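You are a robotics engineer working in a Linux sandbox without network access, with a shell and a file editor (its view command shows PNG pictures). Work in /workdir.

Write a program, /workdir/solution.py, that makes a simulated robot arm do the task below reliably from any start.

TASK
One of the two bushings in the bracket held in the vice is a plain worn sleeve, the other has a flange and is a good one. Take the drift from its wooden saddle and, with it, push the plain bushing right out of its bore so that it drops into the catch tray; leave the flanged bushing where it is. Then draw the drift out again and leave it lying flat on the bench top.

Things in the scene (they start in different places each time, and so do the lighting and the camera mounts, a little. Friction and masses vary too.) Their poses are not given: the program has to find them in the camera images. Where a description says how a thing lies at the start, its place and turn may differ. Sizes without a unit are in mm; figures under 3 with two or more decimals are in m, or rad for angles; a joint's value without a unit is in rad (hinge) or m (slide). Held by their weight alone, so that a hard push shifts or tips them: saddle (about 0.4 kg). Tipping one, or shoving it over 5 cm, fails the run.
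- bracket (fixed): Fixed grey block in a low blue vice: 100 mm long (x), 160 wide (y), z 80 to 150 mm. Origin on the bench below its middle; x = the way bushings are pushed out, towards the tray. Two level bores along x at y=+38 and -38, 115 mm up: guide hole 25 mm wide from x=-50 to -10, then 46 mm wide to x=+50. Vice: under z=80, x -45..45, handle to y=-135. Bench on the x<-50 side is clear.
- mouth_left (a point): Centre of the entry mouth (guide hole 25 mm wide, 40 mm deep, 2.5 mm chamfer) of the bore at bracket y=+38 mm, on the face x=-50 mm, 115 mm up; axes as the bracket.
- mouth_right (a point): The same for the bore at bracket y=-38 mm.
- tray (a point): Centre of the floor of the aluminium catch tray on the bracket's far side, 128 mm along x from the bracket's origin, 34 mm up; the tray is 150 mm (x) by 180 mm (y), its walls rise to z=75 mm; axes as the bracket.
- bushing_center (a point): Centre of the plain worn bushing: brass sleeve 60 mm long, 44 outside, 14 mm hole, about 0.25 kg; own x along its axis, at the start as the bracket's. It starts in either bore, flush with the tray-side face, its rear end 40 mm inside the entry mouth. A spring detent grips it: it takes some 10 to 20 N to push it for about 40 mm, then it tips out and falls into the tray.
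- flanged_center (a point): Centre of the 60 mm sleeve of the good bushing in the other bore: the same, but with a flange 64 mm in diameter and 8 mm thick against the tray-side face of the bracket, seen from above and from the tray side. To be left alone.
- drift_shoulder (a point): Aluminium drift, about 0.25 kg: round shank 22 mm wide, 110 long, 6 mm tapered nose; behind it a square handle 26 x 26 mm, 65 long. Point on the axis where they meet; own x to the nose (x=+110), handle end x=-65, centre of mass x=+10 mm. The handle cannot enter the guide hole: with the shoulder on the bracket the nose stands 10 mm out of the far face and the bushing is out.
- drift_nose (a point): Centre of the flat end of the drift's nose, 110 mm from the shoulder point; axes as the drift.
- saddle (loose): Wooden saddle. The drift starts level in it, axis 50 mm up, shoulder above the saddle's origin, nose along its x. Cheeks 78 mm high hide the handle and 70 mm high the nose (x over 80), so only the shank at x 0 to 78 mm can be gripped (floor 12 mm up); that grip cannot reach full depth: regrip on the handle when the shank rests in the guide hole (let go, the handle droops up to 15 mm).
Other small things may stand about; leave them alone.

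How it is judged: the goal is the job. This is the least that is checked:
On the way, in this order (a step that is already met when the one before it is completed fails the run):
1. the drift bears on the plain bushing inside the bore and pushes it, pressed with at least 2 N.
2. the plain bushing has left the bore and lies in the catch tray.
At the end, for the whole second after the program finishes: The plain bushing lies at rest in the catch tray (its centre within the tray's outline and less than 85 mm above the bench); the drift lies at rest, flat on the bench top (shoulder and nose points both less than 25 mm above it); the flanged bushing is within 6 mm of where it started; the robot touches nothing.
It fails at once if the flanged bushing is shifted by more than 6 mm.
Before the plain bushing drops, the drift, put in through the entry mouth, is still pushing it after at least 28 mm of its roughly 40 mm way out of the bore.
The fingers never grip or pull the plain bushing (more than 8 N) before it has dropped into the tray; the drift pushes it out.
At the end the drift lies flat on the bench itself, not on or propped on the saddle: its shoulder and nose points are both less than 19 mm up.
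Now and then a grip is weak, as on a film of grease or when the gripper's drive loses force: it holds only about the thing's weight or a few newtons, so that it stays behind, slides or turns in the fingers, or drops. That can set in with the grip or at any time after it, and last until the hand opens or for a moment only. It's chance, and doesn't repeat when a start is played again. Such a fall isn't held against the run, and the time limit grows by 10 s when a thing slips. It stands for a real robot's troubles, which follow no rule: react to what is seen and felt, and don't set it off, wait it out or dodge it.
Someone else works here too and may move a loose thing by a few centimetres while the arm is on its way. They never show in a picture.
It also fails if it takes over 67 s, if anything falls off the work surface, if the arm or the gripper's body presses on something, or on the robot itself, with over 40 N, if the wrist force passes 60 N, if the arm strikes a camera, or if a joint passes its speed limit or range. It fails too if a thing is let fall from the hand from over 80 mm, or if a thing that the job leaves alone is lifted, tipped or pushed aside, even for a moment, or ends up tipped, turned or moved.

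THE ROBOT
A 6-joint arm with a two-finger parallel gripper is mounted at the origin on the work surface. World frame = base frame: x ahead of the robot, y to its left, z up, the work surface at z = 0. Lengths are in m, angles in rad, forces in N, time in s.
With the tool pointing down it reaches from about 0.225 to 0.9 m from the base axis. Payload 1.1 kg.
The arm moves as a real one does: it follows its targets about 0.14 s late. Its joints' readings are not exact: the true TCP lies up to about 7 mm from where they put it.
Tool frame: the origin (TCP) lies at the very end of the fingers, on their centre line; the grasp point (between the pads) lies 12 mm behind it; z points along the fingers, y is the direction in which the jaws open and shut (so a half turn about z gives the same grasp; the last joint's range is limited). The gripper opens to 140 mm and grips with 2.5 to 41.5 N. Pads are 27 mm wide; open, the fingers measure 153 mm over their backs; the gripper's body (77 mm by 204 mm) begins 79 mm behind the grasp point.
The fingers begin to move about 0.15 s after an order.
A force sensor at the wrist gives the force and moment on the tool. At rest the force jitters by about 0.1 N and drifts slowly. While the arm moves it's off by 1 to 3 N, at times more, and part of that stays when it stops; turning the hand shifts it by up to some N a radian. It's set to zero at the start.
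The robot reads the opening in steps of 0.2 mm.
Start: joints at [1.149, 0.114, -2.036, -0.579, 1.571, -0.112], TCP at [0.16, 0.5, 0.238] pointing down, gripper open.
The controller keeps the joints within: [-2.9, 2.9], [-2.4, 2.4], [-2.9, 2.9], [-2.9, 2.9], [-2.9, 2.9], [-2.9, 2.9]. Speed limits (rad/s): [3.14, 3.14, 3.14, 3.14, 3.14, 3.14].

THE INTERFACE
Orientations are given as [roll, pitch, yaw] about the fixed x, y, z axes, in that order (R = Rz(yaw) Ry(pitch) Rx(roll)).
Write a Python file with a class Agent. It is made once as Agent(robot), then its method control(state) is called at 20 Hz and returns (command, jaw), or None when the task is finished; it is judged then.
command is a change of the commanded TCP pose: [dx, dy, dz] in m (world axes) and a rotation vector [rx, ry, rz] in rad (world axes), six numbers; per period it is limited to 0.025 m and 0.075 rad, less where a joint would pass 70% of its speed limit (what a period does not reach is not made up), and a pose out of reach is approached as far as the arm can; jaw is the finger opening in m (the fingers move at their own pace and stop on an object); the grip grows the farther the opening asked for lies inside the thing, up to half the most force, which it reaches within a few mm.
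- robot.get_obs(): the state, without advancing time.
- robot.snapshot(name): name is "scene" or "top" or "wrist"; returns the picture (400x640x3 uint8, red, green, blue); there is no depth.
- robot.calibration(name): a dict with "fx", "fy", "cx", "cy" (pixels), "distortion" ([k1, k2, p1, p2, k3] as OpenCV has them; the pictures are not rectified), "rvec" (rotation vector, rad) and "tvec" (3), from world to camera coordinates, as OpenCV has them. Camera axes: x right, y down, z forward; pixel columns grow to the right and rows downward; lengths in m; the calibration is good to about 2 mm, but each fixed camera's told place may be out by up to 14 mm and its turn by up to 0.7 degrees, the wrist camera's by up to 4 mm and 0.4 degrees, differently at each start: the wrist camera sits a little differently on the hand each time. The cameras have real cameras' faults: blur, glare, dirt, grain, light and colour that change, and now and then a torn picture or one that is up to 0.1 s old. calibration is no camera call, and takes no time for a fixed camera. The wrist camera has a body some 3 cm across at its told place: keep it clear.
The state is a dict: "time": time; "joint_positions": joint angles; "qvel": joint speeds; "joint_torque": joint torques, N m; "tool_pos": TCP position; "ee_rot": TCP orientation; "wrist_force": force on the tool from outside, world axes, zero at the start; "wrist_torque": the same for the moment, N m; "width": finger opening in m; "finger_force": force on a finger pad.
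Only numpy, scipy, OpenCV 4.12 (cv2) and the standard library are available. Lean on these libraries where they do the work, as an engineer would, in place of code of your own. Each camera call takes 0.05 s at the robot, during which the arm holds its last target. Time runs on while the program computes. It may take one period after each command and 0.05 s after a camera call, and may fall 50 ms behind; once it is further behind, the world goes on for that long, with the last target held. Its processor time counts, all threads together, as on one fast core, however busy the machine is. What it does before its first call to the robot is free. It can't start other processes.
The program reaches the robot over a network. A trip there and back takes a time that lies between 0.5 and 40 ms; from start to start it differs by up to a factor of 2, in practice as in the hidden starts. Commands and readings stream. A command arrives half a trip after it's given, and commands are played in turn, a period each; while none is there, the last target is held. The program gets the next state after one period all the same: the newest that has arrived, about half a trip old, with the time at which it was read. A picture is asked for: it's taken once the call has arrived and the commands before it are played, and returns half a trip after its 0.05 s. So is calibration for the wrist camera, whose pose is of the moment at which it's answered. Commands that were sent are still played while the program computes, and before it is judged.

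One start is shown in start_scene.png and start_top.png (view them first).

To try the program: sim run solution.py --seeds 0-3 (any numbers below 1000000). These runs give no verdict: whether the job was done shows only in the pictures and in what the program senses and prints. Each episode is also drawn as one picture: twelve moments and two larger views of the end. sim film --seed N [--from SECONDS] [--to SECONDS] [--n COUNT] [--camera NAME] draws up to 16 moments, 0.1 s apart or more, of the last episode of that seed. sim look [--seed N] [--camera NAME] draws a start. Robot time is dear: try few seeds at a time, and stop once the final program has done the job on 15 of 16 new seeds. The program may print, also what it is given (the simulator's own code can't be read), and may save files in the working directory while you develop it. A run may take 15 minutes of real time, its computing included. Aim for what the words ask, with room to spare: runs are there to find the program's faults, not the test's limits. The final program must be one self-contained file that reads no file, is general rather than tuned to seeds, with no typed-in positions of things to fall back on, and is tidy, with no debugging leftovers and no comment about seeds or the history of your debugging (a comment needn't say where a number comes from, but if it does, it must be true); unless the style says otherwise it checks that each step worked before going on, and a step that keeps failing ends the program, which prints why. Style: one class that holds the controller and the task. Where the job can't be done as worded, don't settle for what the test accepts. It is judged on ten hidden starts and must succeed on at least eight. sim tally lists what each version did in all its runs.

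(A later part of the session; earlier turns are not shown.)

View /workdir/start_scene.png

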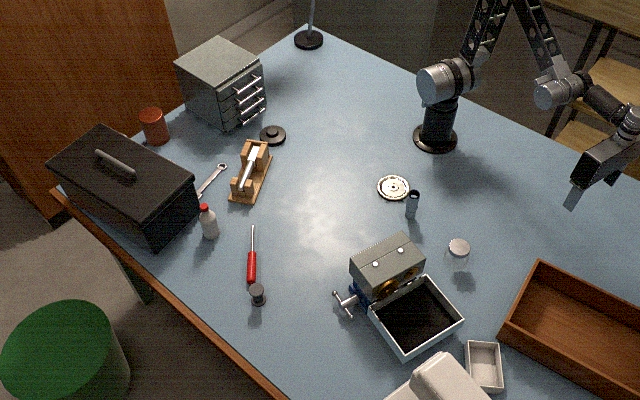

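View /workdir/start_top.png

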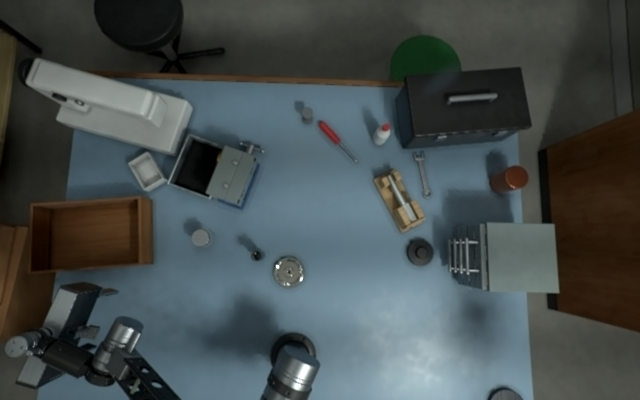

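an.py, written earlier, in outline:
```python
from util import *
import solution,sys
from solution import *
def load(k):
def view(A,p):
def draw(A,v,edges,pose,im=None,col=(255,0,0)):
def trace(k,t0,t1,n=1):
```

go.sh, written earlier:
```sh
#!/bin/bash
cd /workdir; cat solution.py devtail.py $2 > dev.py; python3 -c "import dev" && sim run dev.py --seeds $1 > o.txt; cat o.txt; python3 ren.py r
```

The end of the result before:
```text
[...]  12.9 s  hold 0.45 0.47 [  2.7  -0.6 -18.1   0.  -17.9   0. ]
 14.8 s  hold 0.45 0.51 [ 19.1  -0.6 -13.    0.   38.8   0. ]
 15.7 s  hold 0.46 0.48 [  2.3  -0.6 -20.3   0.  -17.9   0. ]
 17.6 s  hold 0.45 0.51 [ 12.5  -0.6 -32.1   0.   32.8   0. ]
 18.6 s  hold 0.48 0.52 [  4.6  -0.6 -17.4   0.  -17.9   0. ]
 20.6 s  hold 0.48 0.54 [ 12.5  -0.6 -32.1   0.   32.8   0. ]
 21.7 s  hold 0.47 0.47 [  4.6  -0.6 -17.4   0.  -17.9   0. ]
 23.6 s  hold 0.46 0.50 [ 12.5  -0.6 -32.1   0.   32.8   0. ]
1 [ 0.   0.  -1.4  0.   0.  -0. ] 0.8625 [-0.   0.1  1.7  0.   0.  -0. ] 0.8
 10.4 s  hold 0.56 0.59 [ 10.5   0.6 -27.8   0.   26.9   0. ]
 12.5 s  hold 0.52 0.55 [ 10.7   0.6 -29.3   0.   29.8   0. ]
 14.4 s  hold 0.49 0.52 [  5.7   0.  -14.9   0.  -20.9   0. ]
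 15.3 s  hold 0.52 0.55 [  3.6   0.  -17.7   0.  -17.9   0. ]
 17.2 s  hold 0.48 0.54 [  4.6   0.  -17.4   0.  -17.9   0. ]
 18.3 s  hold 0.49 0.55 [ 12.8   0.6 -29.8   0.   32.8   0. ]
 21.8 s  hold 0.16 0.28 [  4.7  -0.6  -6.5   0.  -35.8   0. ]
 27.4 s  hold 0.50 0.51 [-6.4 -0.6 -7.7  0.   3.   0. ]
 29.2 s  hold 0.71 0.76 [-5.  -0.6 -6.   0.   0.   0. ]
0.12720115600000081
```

```bash
cd /workdir; ./go.sh 0,2,3,4
```

```text
seed 0: ran (32.57 s, 1.11 s of it while the program computed)
  peaks (forces smoothed over 0.04 s; joint_speed as a share of its limit): {'wrist_N': 11.14, 'joint_speed': 0.3}
  printed:
      4.3 s  bracket: edge support 0.93, flange left 0.27, right 0.04
      6.2 s  saddle: score 0.76 edge support 0.81
      7.4 s  saddle: edge support 0.82
      9.8 s  gripped: 21.4 mm, 21 N
     10.6 s  hold 0.56 0.60 [  5.7   0.  -14.9   0.  -20.9   0. ]
     11.7 s  hold 0.57 0.60 [  3.3   0.  -19.8   0.  -14.9   0. ]
     13.8 s  hold 0.44 0.50 [  3.3  -0.6 -19.9   0.  -17.9   0. ]
     16.8 s  entered: 0.2 N in the guide hole, 5.6 N on the bushing
     18.5 s  the drift is 51 mm into the bore (score 0.67)
     19.5 s  gripped: 26.3 mm, 20 N
     22.0 s  pushed from 53 to 104 mm with up to 7 N
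     22.0 s  new brass in the tray: 3200 square mm
     24.5 s  hold 0.69 0.69 [-11.   -0.6 -17.8   0.   14.9   0. ]
     30.8 s  the drift is at [499. -24.  16.] mm, [ 1. 50.] (score 0.76)
     30.8 s  done: the bushing is in the tray and the drift lies flat on the bench
    d/v_1799214695766_23247.pkl [0.563  0.205  0.0049 0.     0.     0.9025] [ 0.3562 -0.223   0.003   0.      0.      0.9592]
seed 2: ran (42.54 s, 1.49 s of it while the program computed)
  peaks (forces smoothed over 0.04 s; joint_speed as a share of its limit): {'wrist_N': 7.02, 'joint_speed': 0.28}
  printed:
      4.1 s  bracket: edge support 0.79, flange left 0.19, right 0.03
      6.3 s  saddle: score 0.78 edge support 0.87
      7.5 s  saddle: edge support 0.72
      9.8 s  gripped: 21.6 mm, 21 N
     10.6 s  hold 0.43 0.59 [ -2.   -0.6 -14.    0.    0.    0. ]
     11.3 s  trouble: the drift did not come up with the hand
     14.4 s  the drift is at [ 517. -391.   53.] mm, [ 0. 20.] (score 0.74)
     18.0 s  gripped: 21.4 mm, 21 N
     18.7 s  hold 0.51 0.55 [ 23.9  -0.6  -6.9   0.  -23.9   0. ]
     19.7 s  hold 0.61 0.60 [-1.6  0.  -4.2  0.  -6.   0. ]
     22.2 s  hold 0.56 0.56 [  1.2  -0.6 -18.6   0.   11.9   0. ]
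     25.2 s  entered: 0.6 N in the guide hole, 6.5 N on the bushing
     26.9 s  the drift is 51 mm into the bore (score 0.73)
     27.9 s  gripped: 25.9 mm, 21 N
     30.4 s  pushed from 53 to 104 mm with up to 7 N
     30.4 s  new brass in the tray: 3244 square mm
     32.9 s  hold 0.62 0.77 [-12.9  -0.6 -17.3   0.   14.9   0. ]
     33.4 s  trouble: the drift has shifted in the fingers
     40.8 s  the drift is at [ 394. -219.   15.] mm, [ 1. 53.] (score 0.75)
     40.8 s  done: the bushing is in the tray and the drift lies flat on the bench
    d/v_1799214717559_23245.pkl [0.4888 0.1663 0.0008 0.     0.     0.9388] [ 0.5165 -0.3936  0.003   0.      0.      0.3413]
seed 3: ran (33.27 s, 1.16 s of it while the program computed)
  peaks (forces smoothed over 0.04 s; joint_speed as a share of its limit): {'wrist_N': 6.59, 'joint_speed': 0.3}
  printed:
      4.6 s  bracket: edge support 0.86, flange left 0.32, right 0.02
      6.4 s  saddle: score 0.71 edge support 0.81
      7.6 s  saddle: edge support 0.76
     10.1 s  gripped: 21.4 mm, 21 N
     10.9 s  hold 0.56 0.60 [ 15.8  -0.6 -27.    0.   32.8   0. ]
     11.9 s  hold 0.61 0.62 [ 12.3  -0.6 -24.3   0.   26.9   0. ]
     13.9 s  hold 0.58 0.58 [ 32.4   0.   -9.    0.  -20.9   0. ]
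     16.9 s  entered: 0.2 N in the guide hole, 6.3 N on the bushing
     18.7 s  the drift is 51 mm into the bore (score 0.78)
     19.6 s  gripped: 25.9 mm, 21 N
     22.1 s  pushed from 52 to 104 mm with up to 7 N
     22.1 s  new brass in the tray: 3392 square mm
     24.7 s  hold 0.74 0.75 [-5.  -0.6 -4.   0.   0.   0. ]
     31.5 s  the drift is at [ 401. -135.   15.] mm, [ 1. 69.] (score 0.79)
     31.5 s  done: the bushing is in the tray and the drift lies flat on the bench
    d/v_1799214696578_23246.pkl [0.6351 0.0594 0.0015 0.     0.     1.2066] [ 0.4799 -0.3038  0.0028  0.      0.     -0.0404]
seed 4: ran (31.6 s, 1.18 s of it while the program computed)
  peaks (forces smoothed over 0.04 s; joint_speed as a share of its limit): {'wrist_N': 9.43, 'joint_speed': 0.28}
  printed:
      4.5 s  bracket: edge support 0.84, flange left 0.34, right 0.02
      5.9 s  saddle: score 0.75 edge support 0.88
      7.1 s  saddle: edge support 0.74
      9.5 s  gripped: 21.4 mm, 21 N
     10.3 s  hold 0.58 0.60 [ 2.2 -0.6  1.8  0.   6.   0. ]
     11.4 s  hold 0.61 0.61 [ 2.2 -0.6  1.8  0.   6.   0. ]
     12.8 s  hold 0.65 0.66 [2.2 0.  1.8 0.  6.  0. ]
     15.8 s  entered: 0.7 N in the guide hole, 6.0 N on the bushing
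     17.5 s  the drift is 51 mm into the bore (score 0.73)
     18.5 s  gripped: 26.3 mm, 20 N
     21.0 s  pushed from 52 to 104 mm with up to 6 N
     21.0 s  new brass in the tray: 3896 square mm
     23.6 s  hold 0.68 0.72 [ -9.4   0.  -15.9   0.   17.9   0. ]
     29.8 s  the drift is at [496. -64.  17.] mm, [ 1. 54.] (score 0.82)
     29.8 s  done: the bushing is in the tray and the drift lies flat on the bench
    d/v_1799214697523_23249.pkl [0.6171 0.1013 0.0048 0.     0.     0.9364] [ 0.6407 -0.1959  0.0039  0.      0.      0.8568]
seed 0 drawn, picture: /workdir/pics/film_36_0.png
seed 2 drawn, picture: /workdir/pics/film_36_2.png
seed 3 drawn, picture: /workdir/pics/film_36_3.png
seed 4 drawn, picture: /workdir/pics/film_36_4.png
4 run
```

```bash
cd /workdir; python3 -c "
from an import *
trace(2,9.6,12,2);trace(2,32,38,4);trace(4,13.5,16,3);trace(4,18.2,20,2)
pics(2,'a.png',8,50,5)"
```

View /workdir/a.png

View /workdir/pics/film_36_2.png

```text
9.62 d -292.4 [-363.1 -327.7  -80.    -0. ] [-362.9 -327.2  -80.8] F [-0.3 -0.1 -0.1] M [-2.3 -0.2 -0.3] 32.1 0.0
9.72 d -292.3 [-363.1 -327.7  -80.    -0. ] [-362.9 -327.2  -80.8] F [-0.3 -0.3 -0.1] M [-1.3  1.1 -1.4] 21.6 20.7
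9.82 d -292.3 [-363.1 -327.7  -80.    -0. ] [-362.9 -327.2  -79.7] F [-0.1 -0.1  0.3] M [ 0.8  4.  -1.4] 21.6 20.7
9.93 d -292.3 [-363.  -327.7  -80.    -0. ] [-362.9 -327.2  -73.3] F [-0.4 -0.   0.2] M [-0.9  8.6  1.9] 21.6 14.5
10.03 d -292.2 [-362.9 -327.   -79.3    0. ] [-362.9 -327.2  -66.9] F [ 0.4  0.3 -1.9] M [-8.3  2.6  2.3] 21.6 14.2
10.12 d -292.1 [-362.8 -326.4  -74.1    0.1] [-362.9 -327.2  -65.8] F [-0.5 -0.9 -2. ] M [-6.6  2.3  0.9] 21.6 14.2
10.22 d -292.0 [-362.7 -326.7  -67.9    0. ] [-362.9 -327.2  -65.8] F [-0.2  0.1 -1.5] M [ 5.4 -2.6 -0.2] 21.6 14.2
10.32 d -292.0 [-362.7 -327.2  -65.6   -0. ] [-362.9 -327.2  -65.8] F [ 0.1 -0.1 -2. ] M [ 4.7 -2.4 -0.1] 21.6 14.2
10.71 d -292.0 [-362.7 -327.4  -65.4   -0. ] [-362.9 -327.2  -69.7] F [ 0.4  0.1 -2.1] M [ 3.9 -0.4 -1.4] 21.6 14.2
10.81 d -292.0 [-362.7 -327.6  -65.5   -0. ] [-362.9 -327.2  -76.9] F [0.4 1.4 1.2] M [25.8 -3.6 -1.5] 21.6 14.2
10.91 d -291.9 [-362.6 -328.7  -68.4   -0.2] [-362.9 -327.2  -80.8] F [0.8 1.3 1.9] M [ 33.2 -22.3   4.5] 21.6 14.2
11.01 d 0.0 [-362.7 -328.8  -75.    -0.1] [-362.9 -327.2  -80.8] F [0.2 0.1 1.2] M [ 6.4 -5.9  4.2] 21.6 14.2
11.11 d 0.0 [-362.8 -328.7  -78.9   -0.1] [-362.9 -327.2  -80.8] F [-0.5 -0.1  1.1] M [-14.   10.    4.4] 21.6 14.2
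11.21 d 0.0 [-362.7 -327.8  -80.2   -0. ] [-362.9 -327.2  -80.8] F [ 0.  -0.3 -0.2] M [-1.3  1.9  0.2] 33.5 0.0
11.31 d 0.0 [-362.7 -327.7  -80.3   -0. ] [-362.9 -327.2  -79.1] F [-0.  -0.1  0.1] M [-2.4 -0.2 -0.4] 50.3 0.0
11.41 d 0.0 [-362.7 -327.6  -80.4   -0. ] [-362.9 -327.2  -67.8] F [ 0.  -0.1 -0.2] M [-3.4  1.4 -0.2] 53.5 0.0
11.51 d 0.0 [-362.7 -326.9  -77.8    0. ] [-362.9 -327.2  -50.8] F [ 0.2  0.1 -1.3] M [-2.1 -0.4  0.6] 53.9 0.0
11.61 d 0.0 [-362.6 -325.8  -67.1    0.1] [-362.9 -327.2  -33.7] F [ 0.2  0.5 -2. ] M [-1.8  1.3  0.5] 54.1 0.0
11.71 d 0.0 [-362.7 -326.7  -49.5    0. ] [-362.9 -327.2  -22.5] F [ 0.8  0.5 -0.2] M [-0.5  0.6  0.3] 54.1 0.0
11.81 d 0.0 [-362.7 -327.7  -32.5   -0.1] [-362.9 -327.2  -19.2] F [-0.3 -0.7  1.3] M [-0.9 -0.1 -1.6] 54.1 0.0
11.91 d 0.0 [-362.8 -328.2  -21.9   -0.1] [-362.9 -327.2   -7.9] F [ 0.4 -0.3  0.5] M [-3.6  1.7 -1. ] 54.1 0.0
32.03 d 13.1 [-121.9   -0.1  -10.8    0. ] [-135.8    0.   -10.8] F [ 0.3  1.1 -0.1] M [-3.2  7.9 -0.3] 25.9 20.7
32.23 d -0.7 [-135.7   -0.2  -10.7    0. ] [-149.7    0.   -10.8] F [0.2 0.3 0.4] M [-3.9  7.6  0.2] 25.9 20.7
32.43 d -14.5 [-149.6   -0.3  -10.7    0. ] [-160.1    0.   -10.8] F [-0.1  0.7 -0.6] M [-0.3  6.9  0.8] 25.9 20.7
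32.63 d -23.8 [-158.8   -0.2  -10.7    0. ] [-160.1    0.   -10.8] F [-0.5  0.3  0.1] M [-0.8  9.7 -1.4] 25.9 20.7
33.09 d -24.5 [-159.6   -0.2  -10.7   -0. ] [-170.1    0.   -10.8] F [ 0.8  0.9 -0.3] M [-1.4  0.9 -0.4] 25.9 20.7
33.29 d -34.8 [-169.9   -0.1  -10.8    0. ] [-183.4    0.   -10.8] F [ 0.4  0.4 -0.8] M [-1.4  8.5 -0.4] 25.9 20.7
33.55 d -51.6 [-186.6   -0.2  -10.7    0. ] [-193.9   -5.4  -10.8] F [-0.8  0.7  0.5] M [-2.5 16.1  1. ] 25.9 20.7
33.75 d -60.1 [-195.1   -7.8  -10.4   -0. ] [-218.2  -39.4  -10.8] F [ 0.5  0.9 -0.6] M [7.6 1.3 0.6] 25.9 20.7
33.95 d -83.6 [-218.6  -41.9  -10.3   -0. ] [-249.3  -83.   -10.8] F [-1.  -0.1 -0.3] M [1.8 5.8 0.4] 25.9 20.7
34.15 d -113.7 [-248.8  -84.1  -10.4   -0. ] [-269.  -110.6  -10.8] F [0.2 0.4 1.7] M [-7.  12.2 -0.4] 25.9 20.7
34.35 d -132.3 [-267.4 -109.4  -10.7   -0. ] [-270.  -112.   -10.8] F [-0.8  0.2  1.1] M [-12.5  14.7  -1. ] 25.9 20.7
34.55 d -134.0 [-269.  -111.5  -10.8   -0. ] [-273.2 -111.4  -15.8] F [0.1 0.3 0. ] M [-2.1  6.3 -0.7] 25.9 20.7
34.75 d -138.3 [-273.3 -113.1  -15.3   -0.1] [-281.6 -111.4  -25.8] F [-0.2 -0.1  0.2] M [-4.3  5.7 -0.5] 25.9 20.7
34.95 d -147.1 [-282.1 -112.2  -26.3   -0. ] [-290.  -111.4  -35.8] F [-0.2  0.3  0.1] M [-1.8  8.9 -0.2] 25.9 20.7
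35.15 d -155.6 [-290.6 -112.3  -36.2   -0. ] [-298.4 -111.4  -45.8] F [-0.6 -0.4 -0.3] M [-2.5  8.   0.8] 25.9 20.7
35.35 d -164.0 [-299.  -112.3  -46.2   -0. ] [-306.8 -111.4  -55.8] F [ 0.2  0.1 -0.5] M [-1.5  8.1 -0.8] 25.9 20.7
35.55 d -172.4 [-307.4 -112.3  -56.2   -0. ] [-315.2 -111.4  -65.8] F [0.1 0.7 0.1] M [-3.3  8.2 -0.3] 25.9 20.7
35.75 d -180.8 [-315.8 -112.3  -66.2   -0. ] [-323.6 -111.4  -75.8] F [ 0.  -0.6  0.2] M [-2.7 10.7  0.3] 25.9 20.7
35.95 d -189.2 [-324.2 -112.3  -76.2   -0. ] [-332.  -111.4  -85.8] F [-0.6 -0.1 -0.7] M [-1.3  7.8 -0.2] 25.9 20.7
36.15 d -197.6 [-332.6 -112.3  -86.2   -0. ] [-340.4 -111.4  -95.8] F [ 0.4  0.2 -0.2] M [-1.6  6.9 -0.8] 25.9 20.7
36.35 d -204.9 [-339.9 -112.3  -96.2   -0. ] [-340.4 -111.4 -101.5] F [-0.5 -0.1  0.3] M [-1.5 10.4  0.2] 25.9 20.7
36.55 d -205.6 [-340.7 -112.1 -101.7   -0. ] [-340.4 -111.4 -105.6] F [ 0.1 -0.1  0.4] M [-3.5  6.7 -0.8] 25.9 20.7
36.75 d -205.6 [-340.7 -112.4 -105.5   -0. ] [-340.4 -111.4 -110.2] F [-0.4  0.   0.5] M [-2.5  8.9 -0.7] 25.9 20.7
36.95 d -205.6 [-340.7 -112.  -110.3   -0. ] [-340.4 -111.4 -111.7] F [-0.1  0.5 -0.2] M [-3.1  8.4 -0.7] 25.9 20.7
37.15 d 0.0 [-340.7 -112.6 -110.9    0. ] [-340.4 -111.4 -111.7] F [0.3 1.5 6.7] M [25.9 28.3 -5.2] 25.9 20.7
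37.35 d 0.0 [-340.5 -112.5 -111.2   -0.1] [-340.4 -111.4 -111.7] F [0.5 0.7 3.4] M [ 1.4 -0.7  1.4] 29.5 0.0
37.55 d 0.0 [-340.5 -112.1 -111.7   -0.1] [-340.4 -111.4  -98.8] F [-0.1  0.1  3. ] M [-3.   1.7 -0.2] 53.3 0.0
37.75 d 0.0 [-340.4 -110.8  -98.    -0.1] [-340.4 -111.4  -64.7] F [ 0.6 -0.   1.3] M [-2.  -0.8 -1.3] 54.1 0.0
37.95 d 0.0 [-340.5 -112.3  -64.7   -0.1] [-340.4 -111.4  -50.1] F [-0.4  0.7  5.6] M [-0.9 -0.4 -0.9] 54.1 0.0
13.56 d -3.1 [-88.4   0.8 -17.3   0. ] [-85.6  -0.  -17.3] F [0.  0.  0.1] M [-1.3 -3.9 -0.2] 21.4 20.7
13.71 d -1.0 [-86.3   0.7 -17.3   0. ] [-83.4  -0.  -17.3] F [0.1 0.3 0.4] M [-2.2 -5.1 -0.3] 21.4 20.7
13.86 d 1.1 [-84.2   0.7 -17.3   0. ] [-81.3  -0.  -17.3] F [-0.2 -0.5  0.1] M [-0.7 -3.  -0.2] 21.4 20.7
14.01 d 3.4 [-81.9   0.7 -17.3   0. ] [-76.3  -0.  -17.3] F [-0.   0.3  0.8] M [ 0.5 -2.7 -0.1] 21.4 20.7
14.16 d 7.2 [-78.1   0.5 -17.4   0. ] [-71.3  -0.  -17.3] F [ 0.2 -1.3 -0.8] M [-22.4   9.5  -7.8] 21.6 20.8
14.31 d 12.2 [-73.1   0.5 -17.4   0. ] [-66.3  -0.  -17.4] F [-0.3 -0.9 -1.3] M [-26.3   9.2 -10.6] 21.6 20.8
14.46 d 17.3 [-68.    0.5 -17.4   0. ] [-61.3  -0.1 -17.4] F [-1.2 -1.9 -0.1] M [-31.4  10.9  -9.4] 21.6 20.8
14.61 d 22.3 [-63.    0.5 -17.4   0. ] [-56.3  -0.2 -17.4] F [-0.7 -1.9 -0.6] M [-33.3  11.2 -10.7] 21.6 20.8
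14.76 d 27.3 [-57.9   0.5 -17.4   0. ] [-51.3  -0.2 -17.4] F [-0.9 -2.1 -0.9] M [-34.2  12.1  -9.8] 21.6 20.8
14.91 d 32.3 [-52.9   0.5 -17.4   0. ] [-47.7  -0.3 -17.4] F [-0.3 -2.1 -2. ] M [-34.   11.2  -9.5] 21.6 20.8
15.06 d 36.4 [-48.8   0.5 -17.4   0. ] [-44.1  -0.4 -17.4] F [-0.7 -1.4 -1.3] M [-31.5  11.   -8.9] 21.6 20.8
15.21 d 39.6 [-45.7   0.4 -17.6   0.1] [-40.5  -0.4 -17.4] F [-4.5 -1.1 -0.2] M [-14.5  87.9  -4.7] 21.4 20.8
15.36 d 42.0 [-43.3   0.4 -18.    0.2] [-36.9  -0.4 -17.4] F [-6.  -0.5  0.6] M [ -3.1 102.7  -0.3] 21.4 20.7
15.51 d 45.6 [-39.8   0.4 -18.    0.2] [-33.3  -0.4 -17.4] F [-5.8  0.   0.6] M [ -2.6 101.6  -1.3] 21.4 20.7
15.66 d 49.1 [-36.2   0.4 -18.    0.2] [-31.   -0.4 -17.4] F [-6.  -0.2  0.6] M [ -1.2 101.8  -0.1] 21.4 20.7
15.81 d 51.9 [-33.5   0.4 -18.1   0.2] [-33.2  -0.4 -17.4] F [-5.8  0.4  1.1] M [ -2.6 103.    0.1] 21.4 20.7
15.96 d 52.6 [-32.7   0.5 -18.1   0.1] [-36.2  -0.4 -17.4] F [-3.9 -0.7  0.7] M [-12.4  70.4  -2.4] 21.4 20.8
18.21 d 51.7 [-82.    0.3 -18.8  -4.2] [-82.7   0.5 -18.8] F [-0.1 -0.  -0. ] M [ 0.3  4.1 -1. ] 39.4 0.0
18.31 d 51.8 [-81.9   0.1 -18.6  -4.2] [-82.7   0.5 -18.8] F [-0.1 -0.  -0.2] M [-3.3 13.4 -0.1] 26.3 20.5
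18.41 d 51.8 [-81.9   0.1 -18.6  -4.2] [-82.7   0.5 -18.8] F [-0.1 -0.3  0.4] M [-5.7  7.2 -0.8] 26.3 20.5
18.51 d 51.8 [-81.9   0.1 -18.6  -4.2] [-82.8   0.4 -16.8] F [ 0.3 -0.7  0.3] M [-8.6  3.  -2.5] 26.3 20.5
18.61 d 51.8 [-81.9   0.1 -18.6  -4. ] [-83.    0.1 -13.1] F [ 0.7 -0.9  0.7] M [-21.1 -17.3  -7.8] 26.3 20.5
18.71 d 51.8 [-82.4   0.1 -17.3  -2.8] [-83.    0.  -11.1] F [ 0.4 -1.4  0.1] M [-21.9 -21.4  -9.7] 26.3 20.3
18.81 d 52.2 [-82.4   0.2 -14.3  -1.2] [-83.    0.  -11.1] F [-0.6 -0.9 -1.9] M [-13.2   3.7  -4.6] 26.3 20.5
18.91 d 52.8 [-82.    0.5 -12.5  -0.3] [-83.    0.  -11.1] F [ 0.1 -0.4 -1.9] M [-8.8  3.1 -3.8] 26.3 20.5
19.01 d 52.6 [-82.2   0.6 -12.1  -0. ] [-83.    0.  -11.1] F [ 0.3 -0.3 -2.1] M [-7.8  1.5 -2.1] 26.3 20.5
19.11 d 52.4 [-82.4   0.5 -12.    0. ] [-81.3   0.  -11.1] F [0. 0. 0.] M [-4.9  2.1 -1. ] 26.3 20.5
19.21 d 52.4 [-82.4   0.5 -11.9   0.1] [-77.9   0.  -11.1] F [-0.5  0.3 -0.1] M [-3.2  9.6  0.1] 26.3 20.5
19.31 d 54.2 [-80.6   0.2 -11.1   0. ] [-74.5   0.  -11.1] F [-0.5 -0.4 -0.2] M [-1.1  7.6  0.7] 26.3 20.5
19.41 d 55.9 [-79.   -0.2 -11.2   0.3] [-71.1   0.  -11.1] F [-6.3  0.7  0.7] M [  2.6 113.9   2.3] 26.3 20.5
19.51 d 58.9 [-76.   -0.4 -11.4   0.3] [-67.7   0.  -11.1] F [-6.3  0.8  1. ] M [  3.4 112.2   4.7] 26.3 20.5
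19.61 d 62.2 [-72.7  -0.4 -11.4   0.3] [-64.3   0.  -11.1] F [-6.2  0.5  1.2] M [  5.5 113.    5.5] 26.3 20.5
19.71 d 65.6 [-69.3  -0.4 -11.4   0.3] [-60.9   0.  -11.1] F [-6.1  0.8  0.9] M [  5.3 112.5   6.5] 26.3 20.5
19.81 d 69.0 [-65.9  -0.4 -11.5   0.3] [-57.4   0.  -11.1] F [-5.6  1.4  1.4] M [  7.  113.2   5.5] 26.3 20.5
19.91 d 72.4 [-62.5  -0.4 -11.5   0.3] [-54.    0.  -11.1] F [-6.   0.3  1.2] M [  6.1 112.1   5.3] 26.3 20.5
```

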